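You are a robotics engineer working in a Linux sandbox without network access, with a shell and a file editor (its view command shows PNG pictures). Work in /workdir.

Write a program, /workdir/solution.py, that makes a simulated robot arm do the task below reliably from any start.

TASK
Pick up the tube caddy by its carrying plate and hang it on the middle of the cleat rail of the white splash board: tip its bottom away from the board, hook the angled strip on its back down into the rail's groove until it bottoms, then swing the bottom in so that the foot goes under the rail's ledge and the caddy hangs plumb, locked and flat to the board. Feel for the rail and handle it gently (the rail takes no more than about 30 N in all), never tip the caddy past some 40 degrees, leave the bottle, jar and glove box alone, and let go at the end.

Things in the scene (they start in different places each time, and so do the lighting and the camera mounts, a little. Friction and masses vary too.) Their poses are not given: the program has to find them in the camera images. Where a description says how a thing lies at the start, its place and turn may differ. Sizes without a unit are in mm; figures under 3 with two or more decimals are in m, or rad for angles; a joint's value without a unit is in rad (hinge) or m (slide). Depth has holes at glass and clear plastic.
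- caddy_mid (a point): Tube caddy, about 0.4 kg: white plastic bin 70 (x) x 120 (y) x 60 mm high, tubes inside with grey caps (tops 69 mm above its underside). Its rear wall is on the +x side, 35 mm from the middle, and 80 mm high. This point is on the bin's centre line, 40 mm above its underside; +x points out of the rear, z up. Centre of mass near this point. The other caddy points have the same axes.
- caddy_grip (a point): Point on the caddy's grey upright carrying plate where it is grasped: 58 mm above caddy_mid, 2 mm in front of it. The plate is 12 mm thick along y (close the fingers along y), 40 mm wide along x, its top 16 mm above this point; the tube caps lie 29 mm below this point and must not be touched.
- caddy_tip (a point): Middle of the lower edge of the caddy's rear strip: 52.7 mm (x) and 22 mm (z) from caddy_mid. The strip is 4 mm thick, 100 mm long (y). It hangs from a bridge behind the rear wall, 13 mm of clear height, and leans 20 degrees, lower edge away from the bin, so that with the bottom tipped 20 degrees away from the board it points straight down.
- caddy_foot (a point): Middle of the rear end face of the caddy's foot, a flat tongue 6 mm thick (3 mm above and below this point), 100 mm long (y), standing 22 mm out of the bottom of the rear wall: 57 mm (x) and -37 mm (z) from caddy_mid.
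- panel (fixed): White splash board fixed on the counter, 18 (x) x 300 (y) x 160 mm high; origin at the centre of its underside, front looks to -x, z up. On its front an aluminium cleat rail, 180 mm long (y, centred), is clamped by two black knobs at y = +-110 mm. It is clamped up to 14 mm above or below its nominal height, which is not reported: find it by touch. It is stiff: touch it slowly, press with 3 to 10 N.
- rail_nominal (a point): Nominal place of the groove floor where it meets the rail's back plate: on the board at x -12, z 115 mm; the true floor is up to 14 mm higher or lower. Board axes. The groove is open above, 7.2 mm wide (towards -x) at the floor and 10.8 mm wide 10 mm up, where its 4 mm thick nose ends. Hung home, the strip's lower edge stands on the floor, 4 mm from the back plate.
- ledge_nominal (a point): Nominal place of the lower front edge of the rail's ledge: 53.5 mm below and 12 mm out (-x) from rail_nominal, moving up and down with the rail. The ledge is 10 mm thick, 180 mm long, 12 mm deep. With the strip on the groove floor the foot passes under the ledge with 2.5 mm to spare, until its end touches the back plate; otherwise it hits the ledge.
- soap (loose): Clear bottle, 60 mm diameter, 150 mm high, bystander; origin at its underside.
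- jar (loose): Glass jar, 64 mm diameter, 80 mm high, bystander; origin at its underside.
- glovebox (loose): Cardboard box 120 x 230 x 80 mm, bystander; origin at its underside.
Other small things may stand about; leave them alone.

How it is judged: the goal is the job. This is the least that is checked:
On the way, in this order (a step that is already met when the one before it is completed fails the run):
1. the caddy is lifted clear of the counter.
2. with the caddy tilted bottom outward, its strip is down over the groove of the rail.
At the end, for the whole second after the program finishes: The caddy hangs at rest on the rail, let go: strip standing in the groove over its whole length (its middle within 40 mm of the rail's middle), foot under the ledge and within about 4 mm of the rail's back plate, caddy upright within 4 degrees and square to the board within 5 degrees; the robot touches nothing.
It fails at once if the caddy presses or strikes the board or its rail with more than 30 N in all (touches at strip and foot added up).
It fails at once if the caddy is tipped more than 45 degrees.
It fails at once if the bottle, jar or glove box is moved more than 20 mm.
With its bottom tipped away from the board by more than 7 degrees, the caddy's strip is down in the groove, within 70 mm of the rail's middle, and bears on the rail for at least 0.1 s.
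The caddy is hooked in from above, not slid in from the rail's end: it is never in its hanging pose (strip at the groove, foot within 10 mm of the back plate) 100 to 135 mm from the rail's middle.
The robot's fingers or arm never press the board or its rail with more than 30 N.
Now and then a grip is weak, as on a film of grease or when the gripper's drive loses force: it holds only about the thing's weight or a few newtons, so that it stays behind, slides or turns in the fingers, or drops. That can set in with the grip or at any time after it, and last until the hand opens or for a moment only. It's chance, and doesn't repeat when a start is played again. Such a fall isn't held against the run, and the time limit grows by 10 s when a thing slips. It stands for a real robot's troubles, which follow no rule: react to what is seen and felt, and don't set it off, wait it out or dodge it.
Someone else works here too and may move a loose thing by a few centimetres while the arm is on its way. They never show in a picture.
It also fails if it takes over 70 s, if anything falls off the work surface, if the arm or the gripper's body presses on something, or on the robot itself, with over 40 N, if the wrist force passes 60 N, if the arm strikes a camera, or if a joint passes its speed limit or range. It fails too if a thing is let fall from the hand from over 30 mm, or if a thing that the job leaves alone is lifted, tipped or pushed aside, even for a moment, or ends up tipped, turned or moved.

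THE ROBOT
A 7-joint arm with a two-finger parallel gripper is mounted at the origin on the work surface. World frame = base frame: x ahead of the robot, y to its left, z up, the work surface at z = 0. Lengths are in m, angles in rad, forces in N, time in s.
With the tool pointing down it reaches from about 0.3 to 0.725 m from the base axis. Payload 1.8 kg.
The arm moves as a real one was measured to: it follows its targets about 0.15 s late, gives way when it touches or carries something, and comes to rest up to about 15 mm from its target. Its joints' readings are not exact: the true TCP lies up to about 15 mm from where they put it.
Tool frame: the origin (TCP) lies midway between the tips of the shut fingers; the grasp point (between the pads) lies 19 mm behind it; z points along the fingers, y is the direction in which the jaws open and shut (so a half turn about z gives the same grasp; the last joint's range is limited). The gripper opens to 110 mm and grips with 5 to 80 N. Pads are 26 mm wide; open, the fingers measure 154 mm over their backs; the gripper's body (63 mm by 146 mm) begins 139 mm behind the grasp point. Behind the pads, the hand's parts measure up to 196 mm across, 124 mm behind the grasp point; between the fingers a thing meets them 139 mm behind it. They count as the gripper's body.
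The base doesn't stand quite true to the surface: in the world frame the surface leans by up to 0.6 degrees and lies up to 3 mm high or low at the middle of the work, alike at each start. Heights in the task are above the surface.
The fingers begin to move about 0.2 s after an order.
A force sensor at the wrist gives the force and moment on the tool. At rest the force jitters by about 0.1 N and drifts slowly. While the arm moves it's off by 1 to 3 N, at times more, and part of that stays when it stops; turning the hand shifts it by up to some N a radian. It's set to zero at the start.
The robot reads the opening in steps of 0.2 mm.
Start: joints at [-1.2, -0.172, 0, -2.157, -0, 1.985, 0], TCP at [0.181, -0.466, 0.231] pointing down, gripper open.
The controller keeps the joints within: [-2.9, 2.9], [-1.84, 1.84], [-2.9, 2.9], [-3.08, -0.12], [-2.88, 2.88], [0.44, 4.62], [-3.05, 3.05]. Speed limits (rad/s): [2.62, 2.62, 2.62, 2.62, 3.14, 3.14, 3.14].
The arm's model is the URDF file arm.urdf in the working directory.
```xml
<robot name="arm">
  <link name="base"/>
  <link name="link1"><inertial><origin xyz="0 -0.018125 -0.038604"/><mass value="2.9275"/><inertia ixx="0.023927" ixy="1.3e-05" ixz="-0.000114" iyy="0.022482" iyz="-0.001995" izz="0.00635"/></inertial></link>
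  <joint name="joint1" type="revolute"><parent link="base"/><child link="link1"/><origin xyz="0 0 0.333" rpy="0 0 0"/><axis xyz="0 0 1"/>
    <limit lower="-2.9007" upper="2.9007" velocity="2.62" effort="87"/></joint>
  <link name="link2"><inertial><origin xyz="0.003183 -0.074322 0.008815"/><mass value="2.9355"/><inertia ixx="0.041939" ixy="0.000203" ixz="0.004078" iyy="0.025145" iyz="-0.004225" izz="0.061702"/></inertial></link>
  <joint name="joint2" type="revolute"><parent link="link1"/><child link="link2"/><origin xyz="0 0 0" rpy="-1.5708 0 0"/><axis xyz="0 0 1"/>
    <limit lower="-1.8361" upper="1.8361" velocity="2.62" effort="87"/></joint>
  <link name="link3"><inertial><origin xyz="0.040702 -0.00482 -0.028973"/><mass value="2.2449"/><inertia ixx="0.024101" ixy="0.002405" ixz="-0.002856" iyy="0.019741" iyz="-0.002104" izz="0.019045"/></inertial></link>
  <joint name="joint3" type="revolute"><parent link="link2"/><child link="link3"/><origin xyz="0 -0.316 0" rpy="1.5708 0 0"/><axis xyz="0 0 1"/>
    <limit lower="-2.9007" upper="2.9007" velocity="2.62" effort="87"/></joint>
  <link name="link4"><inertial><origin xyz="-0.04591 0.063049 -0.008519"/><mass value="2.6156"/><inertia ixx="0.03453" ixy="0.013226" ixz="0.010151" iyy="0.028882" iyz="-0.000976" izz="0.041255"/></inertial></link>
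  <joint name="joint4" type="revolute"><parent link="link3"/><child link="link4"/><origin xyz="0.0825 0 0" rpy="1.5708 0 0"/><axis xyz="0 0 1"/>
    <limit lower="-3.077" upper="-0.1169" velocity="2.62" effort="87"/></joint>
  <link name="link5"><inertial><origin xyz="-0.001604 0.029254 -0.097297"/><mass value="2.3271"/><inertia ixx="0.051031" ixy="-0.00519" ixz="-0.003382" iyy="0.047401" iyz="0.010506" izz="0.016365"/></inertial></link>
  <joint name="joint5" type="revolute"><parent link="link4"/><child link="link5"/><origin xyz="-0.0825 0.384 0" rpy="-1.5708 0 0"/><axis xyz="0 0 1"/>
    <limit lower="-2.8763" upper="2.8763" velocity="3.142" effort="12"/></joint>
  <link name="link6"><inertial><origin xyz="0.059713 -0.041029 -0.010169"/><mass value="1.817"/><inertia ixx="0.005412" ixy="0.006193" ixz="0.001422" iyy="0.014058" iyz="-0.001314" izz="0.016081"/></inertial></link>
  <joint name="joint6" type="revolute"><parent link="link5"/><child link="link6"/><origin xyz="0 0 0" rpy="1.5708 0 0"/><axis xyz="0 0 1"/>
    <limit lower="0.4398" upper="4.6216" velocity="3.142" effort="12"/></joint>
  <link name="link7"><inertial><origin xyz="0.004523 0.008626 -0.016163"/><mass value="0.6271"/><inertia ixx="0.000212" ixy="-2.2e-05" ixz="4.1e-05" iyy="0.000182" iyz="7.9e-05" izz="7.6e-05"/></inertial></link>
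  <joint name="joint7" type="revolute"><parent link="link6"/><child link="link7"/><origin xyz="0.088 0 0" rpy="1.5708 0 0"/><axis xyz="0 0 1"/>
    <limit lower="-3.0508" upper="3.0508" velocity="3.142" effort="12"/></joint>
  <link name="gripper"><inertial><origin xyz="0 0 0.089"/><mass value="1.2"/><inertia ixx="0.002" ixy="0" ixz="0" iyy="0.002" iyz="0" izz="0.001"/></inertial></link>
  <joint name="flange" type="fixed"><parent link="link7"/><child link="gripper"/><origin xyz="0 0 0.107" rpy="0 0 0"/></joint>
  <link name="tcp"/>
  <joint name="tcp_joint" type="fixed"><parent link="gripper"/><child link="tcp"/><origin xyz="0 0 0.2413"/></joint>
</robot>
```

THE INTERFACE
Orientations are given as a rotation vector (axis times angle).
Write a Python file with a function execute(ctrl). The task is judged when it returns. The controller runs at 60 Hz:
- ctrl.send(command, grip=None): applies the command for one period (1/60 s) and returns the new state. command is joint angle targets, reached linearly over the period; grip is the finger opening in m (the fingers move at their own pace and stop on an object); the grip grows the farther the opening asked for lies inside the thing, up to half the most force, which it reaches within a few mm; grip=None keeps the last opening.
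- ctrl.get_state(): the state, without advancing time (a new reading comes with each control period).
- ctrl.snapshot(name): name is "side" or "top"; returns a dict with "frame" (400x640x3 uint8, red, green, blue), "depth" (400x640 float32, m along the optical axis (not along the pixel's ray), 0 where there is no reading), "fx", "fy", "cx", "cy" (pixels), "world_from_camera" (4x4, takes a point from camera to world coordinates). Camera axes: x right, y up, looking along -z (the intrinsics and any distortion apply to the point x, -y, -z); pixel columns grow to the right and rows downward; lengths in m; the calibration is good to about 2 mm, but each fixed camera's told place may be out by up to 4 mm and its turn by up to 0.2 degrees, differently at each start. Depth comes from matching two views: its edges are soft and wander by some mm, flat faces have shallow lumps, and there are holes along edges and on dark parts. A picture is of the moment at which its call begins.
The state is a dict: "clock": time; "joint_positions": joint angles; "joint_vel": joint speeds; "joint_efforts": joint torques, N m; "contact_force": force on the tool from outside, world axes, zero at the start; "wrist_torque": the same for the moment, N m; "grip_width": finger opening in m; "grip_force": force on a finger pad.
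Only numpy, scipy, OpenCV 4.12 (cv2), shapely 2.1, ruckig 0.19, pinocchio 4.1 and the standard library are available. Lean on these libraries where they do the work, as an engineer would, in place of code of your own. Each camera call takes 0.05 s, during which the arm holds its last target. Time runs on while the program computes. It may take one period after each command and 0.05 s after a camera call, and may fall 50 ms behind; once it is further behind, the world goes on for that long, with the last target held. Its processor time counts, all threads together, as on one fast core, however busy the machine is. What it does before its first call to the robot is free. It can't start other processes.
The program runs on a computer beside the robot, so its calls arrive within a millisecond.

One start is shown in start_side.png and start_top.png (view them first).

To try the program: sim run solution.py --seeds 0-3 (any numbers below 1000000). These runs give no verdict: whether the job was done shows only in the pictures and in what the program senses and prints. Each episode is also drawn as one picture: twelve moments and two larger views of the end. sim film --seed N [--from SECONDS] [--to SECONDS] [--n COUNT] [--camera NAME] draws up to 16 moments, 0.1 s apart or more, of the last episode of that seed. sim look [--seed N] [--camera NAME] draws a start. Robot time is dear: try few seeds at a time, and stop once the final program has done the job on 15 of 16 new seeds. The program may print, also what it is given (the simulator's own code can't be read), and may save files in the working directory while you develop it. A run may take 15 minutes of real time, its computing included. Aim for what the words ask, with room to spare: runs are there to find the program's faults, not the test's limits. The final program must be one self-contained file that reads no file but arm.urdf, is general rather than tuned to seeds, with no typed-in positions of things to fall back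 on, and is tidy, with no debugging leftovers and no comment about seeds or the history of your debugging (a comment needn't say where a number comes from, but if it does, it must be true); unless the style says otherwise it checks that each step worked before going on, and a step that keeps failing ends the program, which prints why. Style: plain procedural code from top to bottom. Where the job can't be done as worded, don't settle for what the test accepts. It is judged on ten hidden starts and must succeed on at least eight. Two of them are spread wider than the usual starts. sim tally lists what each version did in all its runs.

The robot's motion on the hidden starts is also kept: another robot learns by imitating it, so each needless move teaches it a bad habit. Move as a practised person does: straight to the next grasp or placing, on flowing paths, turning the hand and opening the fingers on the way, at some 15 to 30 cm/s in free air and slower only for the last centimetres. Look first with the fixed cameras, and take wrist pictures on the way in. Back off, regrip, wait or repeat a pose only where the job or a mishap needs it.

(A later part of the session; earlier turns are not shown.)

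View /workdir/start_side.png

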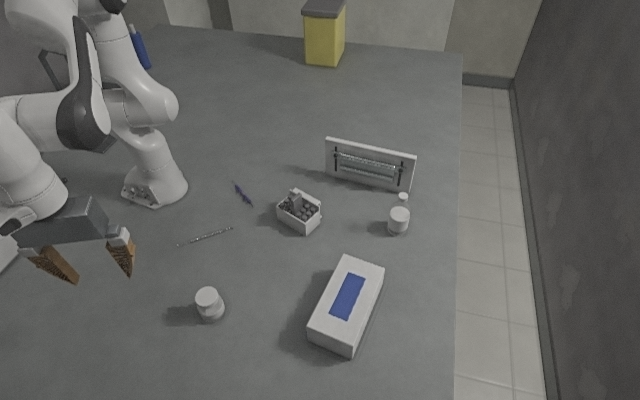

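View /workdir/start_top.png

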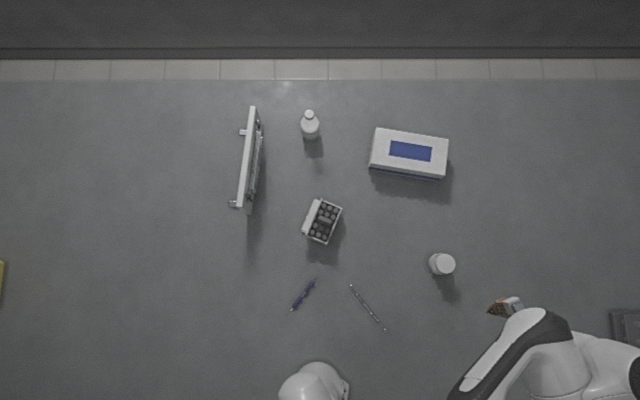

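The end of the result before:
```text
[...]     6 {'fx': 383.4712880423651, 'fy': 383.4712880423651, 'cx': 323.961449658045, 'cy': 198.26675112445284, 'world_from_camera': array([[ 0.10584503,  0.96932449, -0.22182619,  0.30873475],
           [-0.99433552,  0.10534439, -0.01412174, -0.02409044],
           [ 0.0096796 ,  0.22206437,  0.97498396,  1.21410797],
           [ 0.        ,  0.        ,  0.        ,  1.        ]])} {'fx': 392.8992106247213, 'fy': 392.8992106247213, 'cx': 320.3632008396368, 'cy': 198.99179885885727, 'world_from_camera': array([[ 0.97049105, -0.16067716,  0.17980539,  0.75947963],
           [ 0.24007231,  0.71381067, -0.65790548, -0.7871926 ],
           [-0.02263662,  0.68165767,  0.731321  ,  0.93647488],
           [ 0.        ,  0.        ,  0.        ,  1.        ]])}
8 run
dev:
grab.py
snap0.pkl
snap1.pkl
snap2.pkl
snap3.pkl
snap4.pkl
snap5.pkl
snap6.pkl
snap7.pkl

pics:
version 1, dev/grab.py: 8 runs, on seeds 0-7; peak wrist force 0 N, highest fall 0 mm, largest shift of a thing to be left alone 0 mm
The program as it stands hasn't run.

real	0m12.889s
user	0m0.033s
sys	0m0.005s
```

```bash
cd /workdir; cat > dev/v.py <<'E'
import pickle,numpy as np,cv2
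ims=[]
for k in range(8):
    d=pickle.load(open(f'dev/snap{k}.pkl','rb'))
    ims.append(np.hstack([d['top'][0]['frame'][60:340,130:520],d['side'][0]['frame'][90:370,150:540]]))
cv2.imwrite('dev/a.png',np.vstack([np.hstack(ims[i:i+2]) for i in range(0,8,2)])[:,:,::-1])
def cloud(s,depth=None):
    z=s['depth'] if depth is None else depth
    v,u=np.mgrid[:400,:640]
    p=np.stack([(u-s['cx'])/s['fx']*z,-(v-s['cy'])/s['fy']*z,-z],-1)
    T=s['world_from_camera']; return p@T[:3,:3].T+T[:3,3]
d=pickle.load(open('dev/snap3.pkl','rb'))
rows=[]
for n,(r0,c0) in (('top',(95,210)),('side',(115,260))):
    s=d[n][0]; P=cloud(s)
    h=cv2.applyColorMap(np.clip((P[...,2]+.01)/.18*255,0,255).astype(np.uint8),cv2.COLORMAP_TURBO); h[s['depth']==0]=0
    f=s['frame'][:,:,::-1]
    rows.append(np.hstack([cv2.resize(x[r0:r0+160,c0:c0+170],None,fx=5,fy=5,interpolation=i) for x,i in((f,cv2.INTER_CUBIC),(h,cv2.INTER_NEAREST))]))
    D=np.stack([x['depth'] for x in d[n]]); ok=(D>0).all(0); print(n,np.median(D.std(0)[ok]), np.stack([x['frame'] for x in d[n]]).std(0).mean())
cv2.imwrite('dev/b.png',np.vstack(rows))
E
python3 dev/v.py
```

View /workdir/dev/a.png

View /workdir/dev/b.png

```text
top 0.00230776 1.4443762243009308
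side 0.0028652912 1.2728341428095806
```

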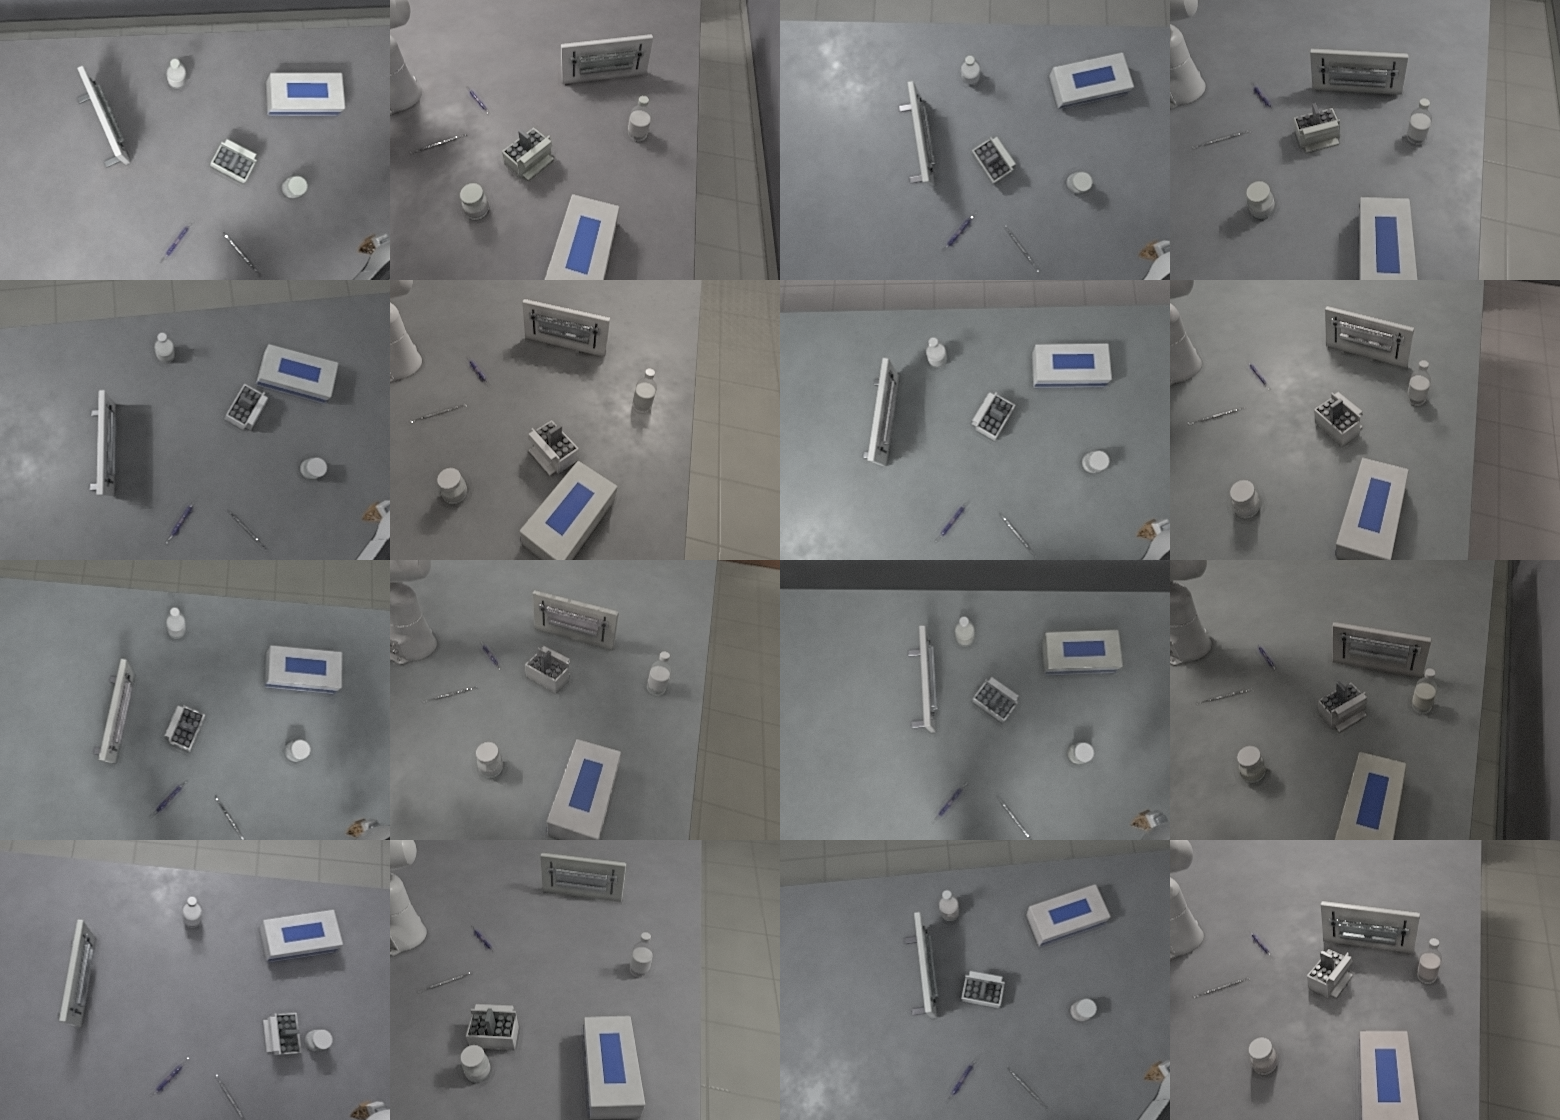

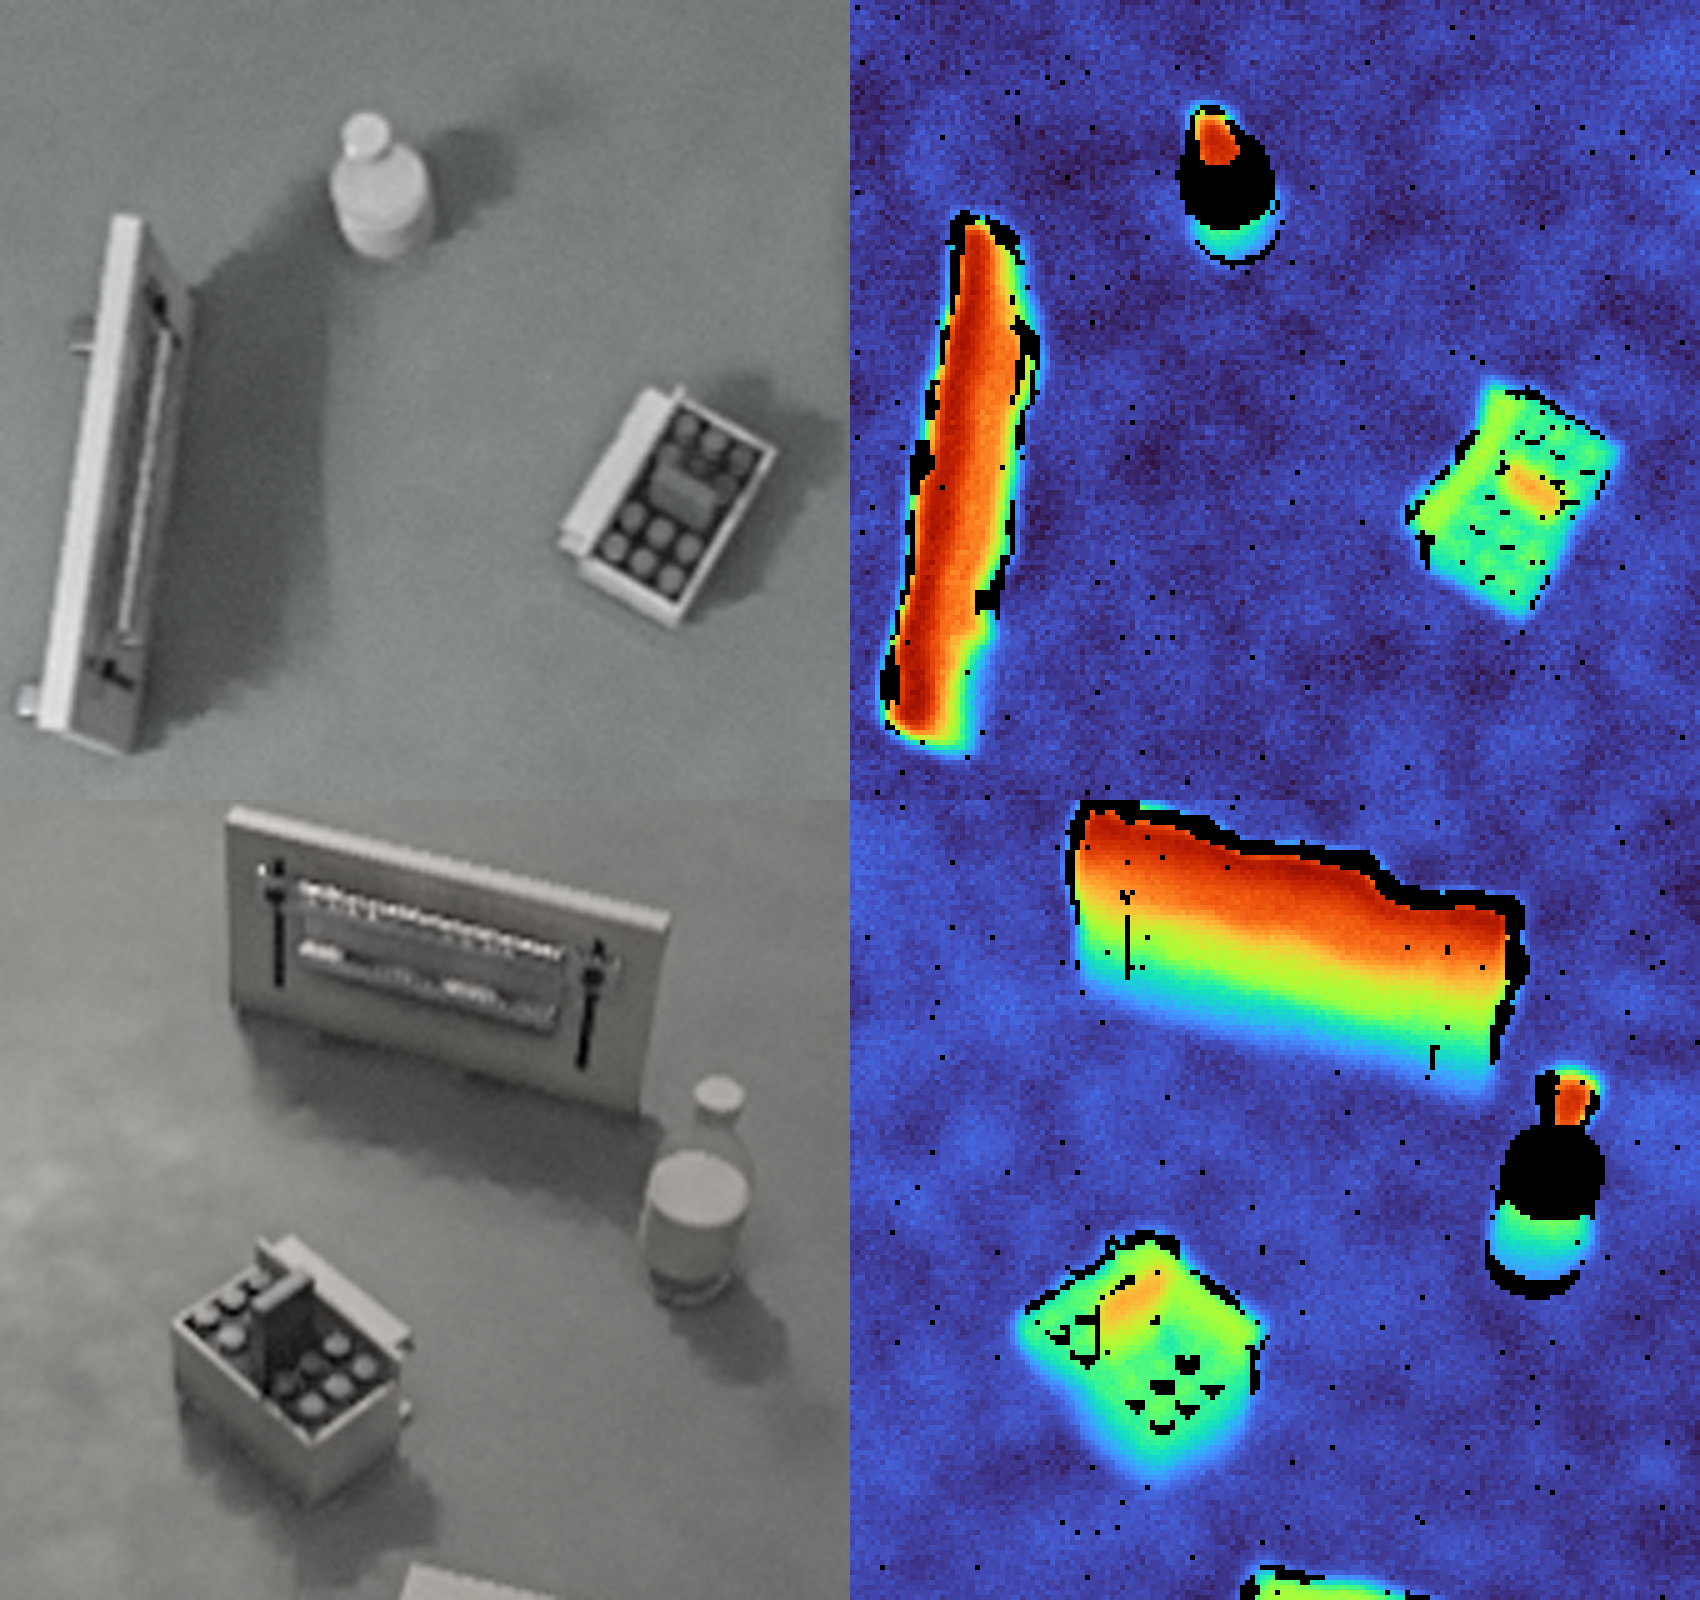

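```bash
cd /workdir; sim look --seed 1 --camera foo; sim look --seed 1; ls pics; cat > dev/v2.py <<'E'
import pickle,numpy as np,cv2
def cloud(s,depth=None):
    z=s['depth'] if depth is None else depth
    v,u=np.mgrid[:400,:640]
    p=np.stack([(u-s['cx'])/s['fx']*z,-(v-s['cy'])/s['fy']*z,-z],-1)
    T=s['world_from_camera']; return p@T[:3,:3].T+T[:3,3]
rows=[]
for n in('top','side'):
  ims=[]
  for k in range(8):
    d=pickle.load(open(f'dev/snap{k}.pkl','rb'))
    f=np.mean([x['frame'] for x in d[n]],0)
    c={'top':[(234,160),(994-780,160),(247,406-280),(994-780,415-280),(186,728-560),(996-780,698-560),(283,1034-840),(984-780,990-840)],
       'side':[(528-390,153),(1317-1170,128),(553-390,446-280),(1338-1170,416-280),(547-390,668-560),(1343-1170,705-560),(493-390,1025-840),(1329-1170,973-840)]}[n][k]
    u,v=(c[0]+130,c[1]+60) if n=='top' else (c[0]+150,c[1]+90)
    x=f[v-32:v+32,u-32:u+32]; x=np.clip(x/np.percentile(x,99.5)*255,0,255).astype(np.uint8)
    ims.append(cv2.resize(x,None,fx=7,fy=7,interpolation=cv2.INTER_CUBIC))
  rows+= [np.hstack(ims[:4]),np.hstack(ims[4:])]
cv2.imwrite('dev/a.png',np.vstack(rows)[:,:,::-1])
E
python3 dev/v2.py
```

View /workdir/dev/a.png

```text
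picture: /workdir/pics/look_2.png
look_2.png
refused: cameras: side, top
```

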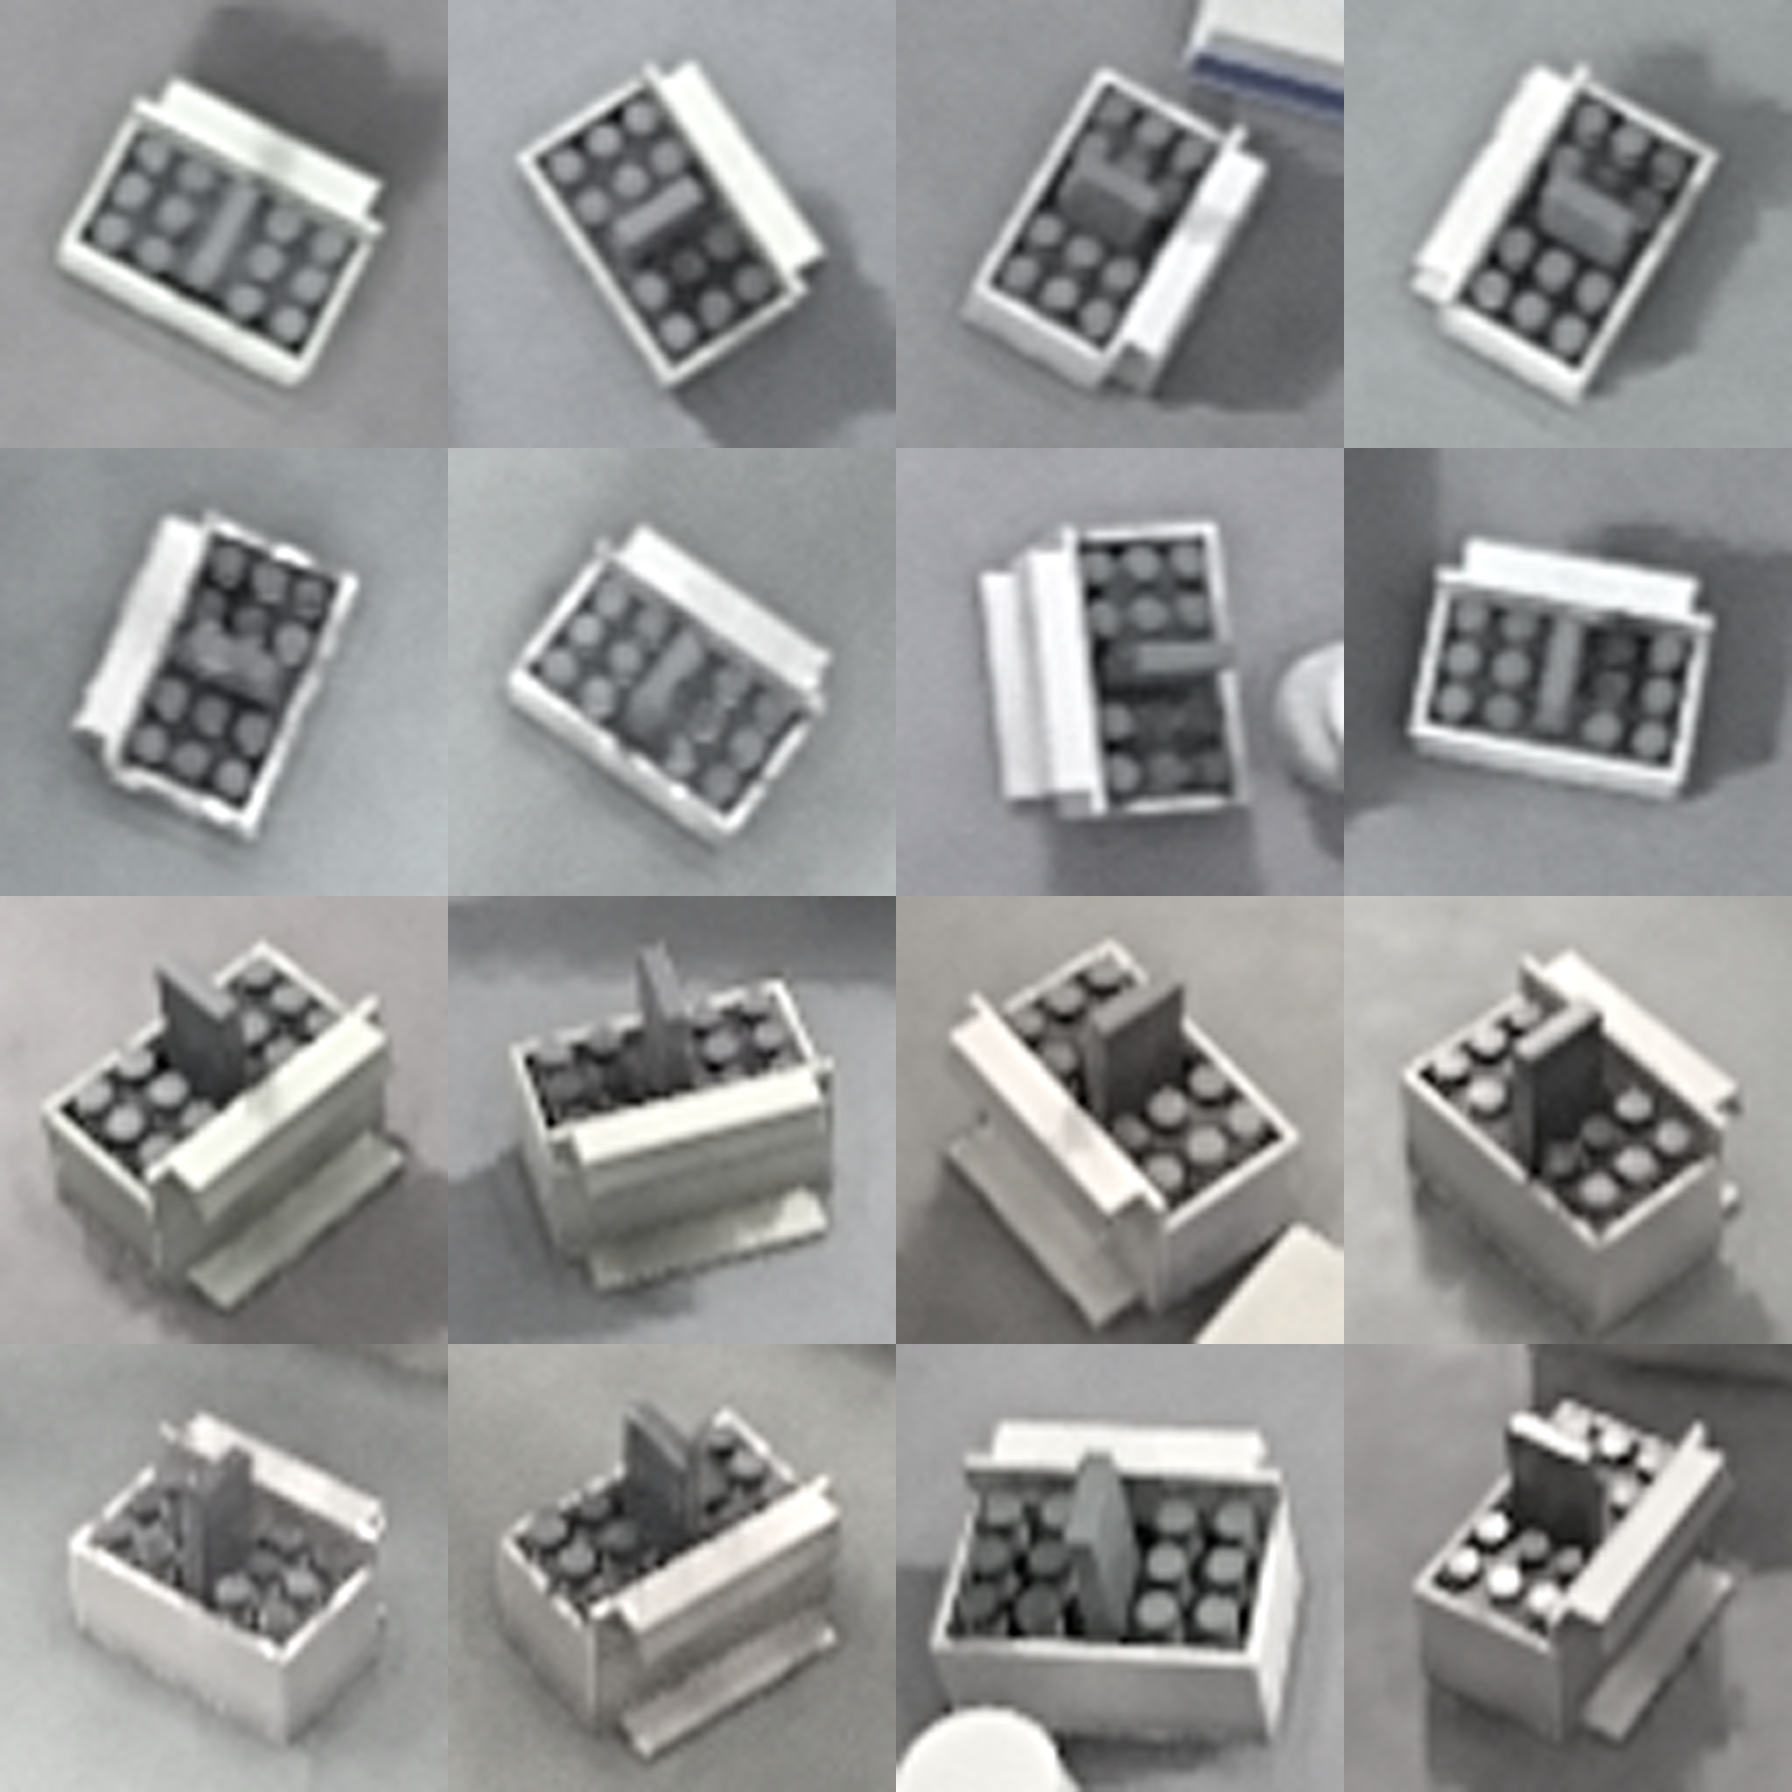

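```bash
cd /workdir; cat > dev/vis.py <<'E'
import numpy as np, cv2
from scipy.spatial.transform import Rotation
MM=1e-3
def rot(axis, a):
    v=np.zeros(3); v["xyz".index(axis)]=a
    return cv2.Rodrigues(v)[0]
def prep(s):
    s['grey']=np.log(cv2.GaussianBlur(s['frame'].astype(np.float32).mean(2),(0,0),0.6)+8)
    return s
def cloud(s,step=1):
    z=s['depth'][::step,::step]
    v,u=np.mgrid[:400:step,:640:step]
    p=np.stack([(u-s['cx'])/s['fx']*z,-(v-s['cy'])/s['fy']*z,-z],-1)[z>0]
    T=s['world_from_camera']; return p@T[:3,:3].T+T[:3,3]
def project(s,P):
    T=s['world_from_camera']; c=(P-T[:3,3])@T[:3,:3]
    return np.stack([s['cx']-s['fx']*c[...,0]/c[...,2], s['cy']+s['fy']*c[...,1]/c[...,2]],-1)
def sample(img,uv):
    uv=uv.astype(np.float32)
    return cv2.remap(img,uv.reshape(-1,uv.shape[-2],2),None,cv2.INTER_LINEAR,borderMode=cv2.BORDER_REPLICATE).reshape(uv.shape[:-1])
def table(P):
    P=P[(abs(P[:,2])<.025)&(P[:,0]>.2)&(P[:,0]<.8)&(abs(P[:,1])<.45)]
    A=np.c_[P[:,:2],np.ones(len(P))]; k=np.ones(len(P),bool)
    for t in(.012,.007,.006):
        c=np.linalg.lstsq(A[k],P[k,2],rcond=None)[0]; k=abs(A@c-P[:,2])<t
    return c
E
cat > dev/v3.py <<'E'
import pickle,sys; sys.path.insert(0,'dev')
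from vis import *
ims=[]
for k in range(8):
    d=pickle.load(open(f'dev/snap{k}.pkl','rb'))
    row=[]
    for n in('top','side'):
        P=cloud(d[n][0]); c=table(P); print(k,n,np.round(np.degrees(c[:2]),2),round((c@[.5,0,1])*1e3,1),end='  ')
        H=np.zeros((250,225),np.float32); i=((P[:,1]+.5)/.004).astype(int); j=(P[:,0]/.004).astype(int)
        ok=(i>=0)&(i<250)&(j>=0)&(j<225); np.maximum.at(H,(i[ok],j[ok]),P[ok,2]-P[ok,:2]@c[:2]-c[2])
        row.append(cv2.applyColorMap(np.clip(H/.2*255,0,255).astype(np.uint8),cv2.COLORMAP_TURBO))
    ims.append(np.hstack(row)); print()
cv2.imwrite('dev/a.png',cv2.resize(np.vstack([np.hstack(ims[i:i+2]) for i in range(0,8,2)]),None,fx=1.7,fy=1.7,interpolation=0))
E
python3 dev/v3.py
```

View /workdir/dev/a.png

```text
0 top [-0.12  0.04] -9.8  0 side [-0.17 -0.15] -6.2  
1 top [-0.1 -0.3] -0.9  1 side [-0.19 -0.27] -4.9  
2 top [ 0.02 -0.21] 3.4  2 side [ 0.05 -0.12] -9.4  
3 top [-0.08 -0.14] 1.0  3 side [-0.28  0.  ] 3.6  
4 top [-0.14 -0.15] -8.5  4 side [-0.15 -0.01] -0.6  
5 top [-0.02 -0.35] 4.4  5 side [ 0.07 -0.15] 2.0  
6 top [ 0.04 -0.25] -0.7  6 side [-0.09 -0.07] 3.9  
7 top [-0.14 -0.09] 1.5  7 side [-0.02 -0.04] 7.8
```

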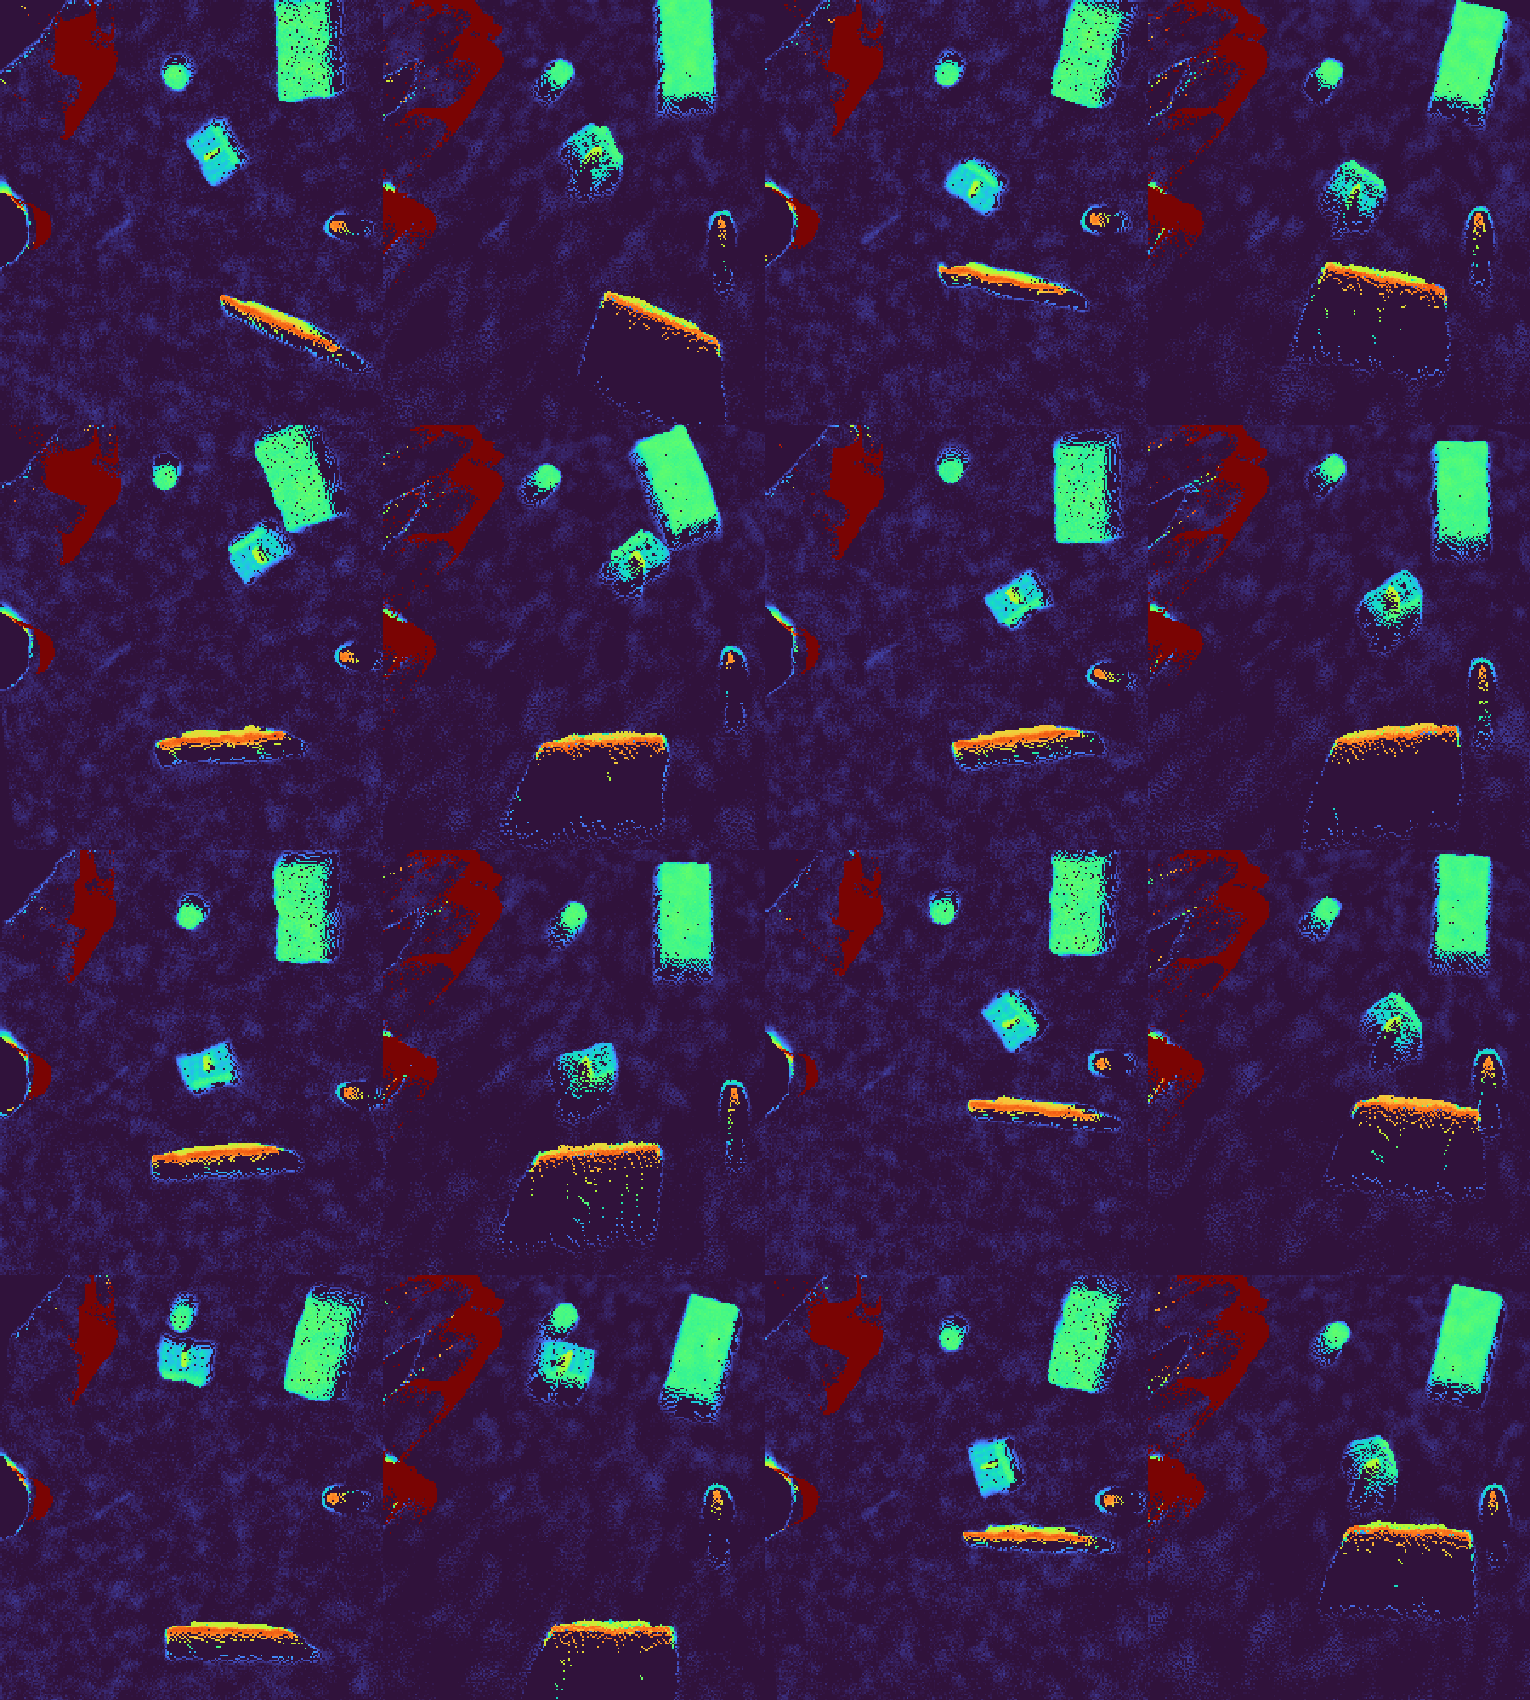

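```bash
cd /workdir; cat >> dev/vis.py <<'E'
def edge(a,b,out,n,inset=0.):
    P=np.linspace(a,b,n); out=np.array(out,float)
    return np.stack([P-out*inset,P+out],1)*MM
def caddy_edges():
    E=[edge((-33.7,-56,20),(-33.7,56,20),(-5,0,0),14),edge((-33.7,-54,20),(-33.7,54,20),(5,0,0),14),
       edge((50.5,-47,40),(50.5,47,40),(3,0,-1),14,1),edge((32.5,-56,40),(32.5,56,40),(-3,0,0),14,1)]
    for s in(-1,1):
        E+=[edge((-30,s*58.7,20),(26,s*58.7,20),(0,5,0),9),edge((-30,s*58.7,20),(26,s*58.7,20),(0,-5,0),9),
            edge((39,s*50,40),(48,s*50,40),(0,3*s,0),3,1)]
    return np.concatenate(E)
def board_edges():
    E=[]
    for s in(-1,1):
        E+=[edge((9*s,-145,160),(9*s,145,160),(3*s,0,0),40,1),edge((-5,150*s,160),(5,150*s,160),(0,3*s,0),6,1)]
    return np.concatenate(E)
CADDY=caddy_edges(); BOARD=board_edges()
def score(s,E,R,p):
    # R (K,3,3), p (K,3)
    P=(E.reshape(-1,3)@R.transpose(0,2,1)+p[:,None]).astype(np.float32)
    g=sample(s['grey'],project(s,P)).reshape(len(p),-1,2)
    return np.tanh((g[...,0]-g[...,1])/.35).mean(1)
def yawR(y): return Rotation.from_rotvec(np.outer(y,[0,0,1])).as_matrix()
def grid(*ax): return np.stack(np.meshgrid(*ax,indexing='ij'),-1).reshape(-1,len(ax))
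def fit(s,E,x,spans):
    x=np.array(x,float)
    for (r,nr,a,na) in spans:
        X=x+grid(np.linspace(-r,r,nr),np.linspace(-r,r,nr),[0],np.linspace(-a,a,na))
        sc=score(s,E,yawR(X[:,3]),X[:,:3]); x=X[sc.argmax()]
    return x,sc.max()
FINE=[(.003,5,.05,5),(.0012,5,.02,5),(.0005,3,.006,5)]
def coarse(s):
    P=cloud(s); c=table(P[::7]); P[:,2]-=P[:,:2]@c[:2]+c[2]
    P=P[(P[:,2]>.04)&(P[:,0]>.15)&(P[:,0]<.95)&(abs(P[:,1])<.6)]
    cell=.005; ij=((P[:,:2]-[0,-.6])/cell).astype(int)
    H=np.zeros((190,240),np.float32); np.maximum.at(H,tuple(ij.T),P[:,2])
    H=cv2.morphologyEx(H,cv2.MORPH_CLOSE,np.ones((2,2)))
    # caddy
    v,u=np.mgrid[-13:14,-13:14]*5.; best=[]
    Hc=np.minimum(H,.2)
    for yaw in np.arange(0,2*np.pi,np.pi/12):
        x=v*np.cos(yaw)+u*np.sin(yaw); y=-v*np.sin(yaw)+u*np.cos(yaw)
        t=np.zeros(x.shape,np.float32); t[(abs(x)<35)&(abs(y)<60)]=.066; t[(x>32)&(x<52)&(abs(y)<52)]=.08; t[(abs(x+2)<20)&(abs(y)<8)]=.11
        r=cv2.matchTemplate(Hc,t,cv2.TM_SQDIFF); i=np.unravel_index(r.argmin(),r.shape)
        best.append((r.min(),(i[0]+13)*cell,(i[1]+13)*cell-.6,yaw))
    cad=min(best)
    n,lab=cv2.connectedComponents(((H>.135)&(H<.18)).astype(np.uint8)); bb=[]
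    for k in range(1,n):
        Q=np.argwhere(lab==k)*cell+[0,-.6]
        if len(Q)<60: continue
        w,V=np.linalg.eigh(np.cov(Q.T)); bb.append((abs(np.sqrt(12*w[1])-.3)+abs(np.sqrt(12*w[0])-.025),*Q.mean(0),np.arctan2(V[1,0],V[0,0])))
    return cad,min(bb)
E
cat > dev/v4.py <<'E'
import pickle,sys,time; sys.path.insert(0,'dev')
from vis import *
np.set_printoptions(suppress=True,precision=1,linewidth=200)
U=np.array([1e3,1e3,1e3,57.3])
rows=[[],[],[],[]]
def crop(s,E,x,r,z):
    P=E.mean(1)@rot('z',x[3]).T+x[:3]; uv=project(s,P); c=uv.mean(0).astype(int)
    im=cv2.resize(s['frame'][c[1]-r:c[1]+r,c[0]-r:c[0]+r],None,fx=z,fy=z,interpolation=cv2.INTER_CUBIC)
    for p in (uv-c+r+.5)*z-.5: cv2.circle(im,tuple(np.round(p).astype(int)),1,(255,0,0),-1)
    return im
for k in range(8):
    d=pickle.load(open(f'dev/snap{k}.pkl','rb'))
    t=time.process_time(); cad,b=coarse(d['top'][0]); print(k,np.round(cad,3).tolist(),np.round(b,3).tolist(),time.process_time()-t)
    if np.sin(b[3])<0: b=(*b[:3],b[3]+np.pi)
    for j,n in enumerate(('top','side')):
      for f in (0,1):
        s=prep(d[n][f]); t=time.process_time()
        x,sc=max((fit(s,CADDY,[cad[1],cad[2],.04,cad[3]+o],[(.015,11,.35,9)]+FINE) for o in(0,np.pi)),key=lambda r:r[1])
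        y,sb=fit(s,BOARD,[b[1],b[2],0,b[3]],[(.03,15,.08,7),(.006,7,.02,5)]+FINE[1:])
        print('  ',n,x*U,round(sc,2),y*U,round(sb,2),round(time.process_time()-t,3))
      rows[j].append(crop(s,CADDY,x,30,4)); rows[2+j].append(crop(s,BOARD,y,60,2))
cv2.imwrite('dev/a.png',np.vstack([np.hstack(r) for r in rows])[:,:,::-1])
E
OMP_NUM_THREADS=1 OPENBLAS_NUM_THREADS=1 python3 dev/v4.py
```

View /workdir/dev/a.png

```text
0 [0.179, 0.5, -0.135, 5.76] [0.022, 0.655, 0.261, -1.159] 0.06584898899999997
   top [ 494.  -135.9   40.   329.6] 0.68 [648.6 255.3   0.  113.2] 0.86 0.068
   top [ 494.  -135.9   40.   329.6] 0.68 [648.6 255.3   0.  113.2] 0.86 0.063
   side [ 499.4 -146.4   40.   329.2] 0.58 [655.3 242.    0.  112.5] 0.66 0.065
   side [ 499.4 -146.4   40.   329.2] 0.58 [655.3 242.    0.  112.5] 0.66 0.062
1 [0.237, 0.49, -0.055, 5.498] [0.015, 0.556, 0.159, -1.38] 0.05699638699999998
   top [489.1 -60.4  40.  304.6] 0.71 [558.1 157.1   0.  101.5] 0.75 0.068
   top [489.1 -60.4  40.  304.6] 0.71 [558.1 157.1   0.  101.5] 0.75 0.065
   side [490.6 -61.   40.  304.8] 0.53 [561.5 151.9   0.  101.3] 0.59 0.065
   side [490.6 -61.   40.  304.8] 0.53 [561.3 151.8   0.  101.1] 0.59 0.065
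2 [0.218, 0.605, -0.195, 4.189] [0.012, 0.523, 0.243, -1.639] 0.051766018000000136
   top [ 606.5 -194.1   40.   233.6] 0.72 [519.6 241.9   0.   86. ] 0.83 0.053
   top [ 606.5 -194.1   40.   233.6] 0.72 [519.6 241.9   0.   86. ] 0.83 0.052
   side [ 606.5 -194.1   40.   233.9] 0.64 [519.  238.5   0.   86.3] 0.63 0.051
   side [ 606.5 -194.1   40.   233.7] 0.64 [519.  238.5   0.   86.3] 0.63 0.052
3 [0.186, 0.59, -0.095, 1.047] [0.015, 0.593, 0.241, -1.686] 0.05091085800000017
   top [582.4 -97.4  40.   58. ] 0.71 [590.5 237.8   0.   83.6] 0.81 0.053
   top [581.9 -97.4  40.   58.1] 0.71 [590.5 237.8   0.   83.6] 0.81 0.051
   side [578.6 -99.5  40.   57.7] 0.61 [586.3 234.6   0.   83.2] 0.58 0.051
   side [578.6 -99.5  40.   57.7] 0.61 [586.3 234.6   0.   83.2] 0.58 0.049
4 [0.198, 0.49, 0.005, 1.309] [0.014, 0.51, 0.218, -1.649] 0.04797713900000011
   top [482.5   1.1  40.   72.3] 0.7 [506.5 213.7   0.   85.5] 0.76 0.052
   top [482.5   1.1  40.   72.3] 0.7 [506.5 214.1   0.   85.5] 0.76 0.051
   side [484.   -0.1  40.   72.2] 0.49 [505.9 211.9   0.   85.1] 0.37 0.05
   side [484.   -0.1  40.   72.2] 0.49 [505.9 211.9   0.   85.3] 0.37 0.049
5 [0.209, 0.575, -0.095, 5.76] [0.021, 0.626, 0.113, -1.471] 0.05431934499999991
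   top [573.5 -97.1  40.  324.6] 0.61 [627.  109.9   0.   94.9] 0.76 0.053
   top [573.5 -97.1  40.  324.2] 0.62 [627.  109.9   0.   94.9] 0.76 0.051
   side [577.4 -95.   40.  324.3] 0.49 [633.3 109.1   0.   94.9] 0.58 0.05
   side [577.1 -95.   40.  324.8] 0.49 [632.8 109.1   0.   94.9] 0.58 0.052
6 [0.268, 0.435, -0.3, 1.833] [0.002, 0.541, 0.343, -1.542] 0.052387124999999646
   top [ 435.  -301.5   40.    99.6] 0.63 [539.9 339.1   0.   90.2] 0.75 0.053
   top [ 435.  -301.5   40.    99.6] 0.63 [539.9 339.1   0.   90.2] 0.76 0.051
   side [ 434.4 -300.6   40.    99.8] 0.68 [540.1 337.7   0.   90. ] 0.52 0.05
   side [ 434.4 -300.6   40.    99.8] 0.68 [540.1 337.7   0.   90. ] 0.52 0.052
7 [0.185, 0.53, -0.045, 6.021] [0.026, 0.619, 0.117, -1.542] 0.05028706500000002
   top [524.6 -51.   40.  343.2] 0.75 [612.9 114.9   0.   92. ] 0.83 0.053
   top [524.6 -51.   40.  343.2] 0.75 [612.9 114.9   0.   92. ] 0.83 0.051
   side [525.5 -51.5  40.  343.8] 0.54 [613.7 113.9   0.   92. ] 0.68 0.052
   side [525.5 -51.5  40.  343.8] 0.54 [612.7 113.9   0.   92. ] 0.68 0.051
```

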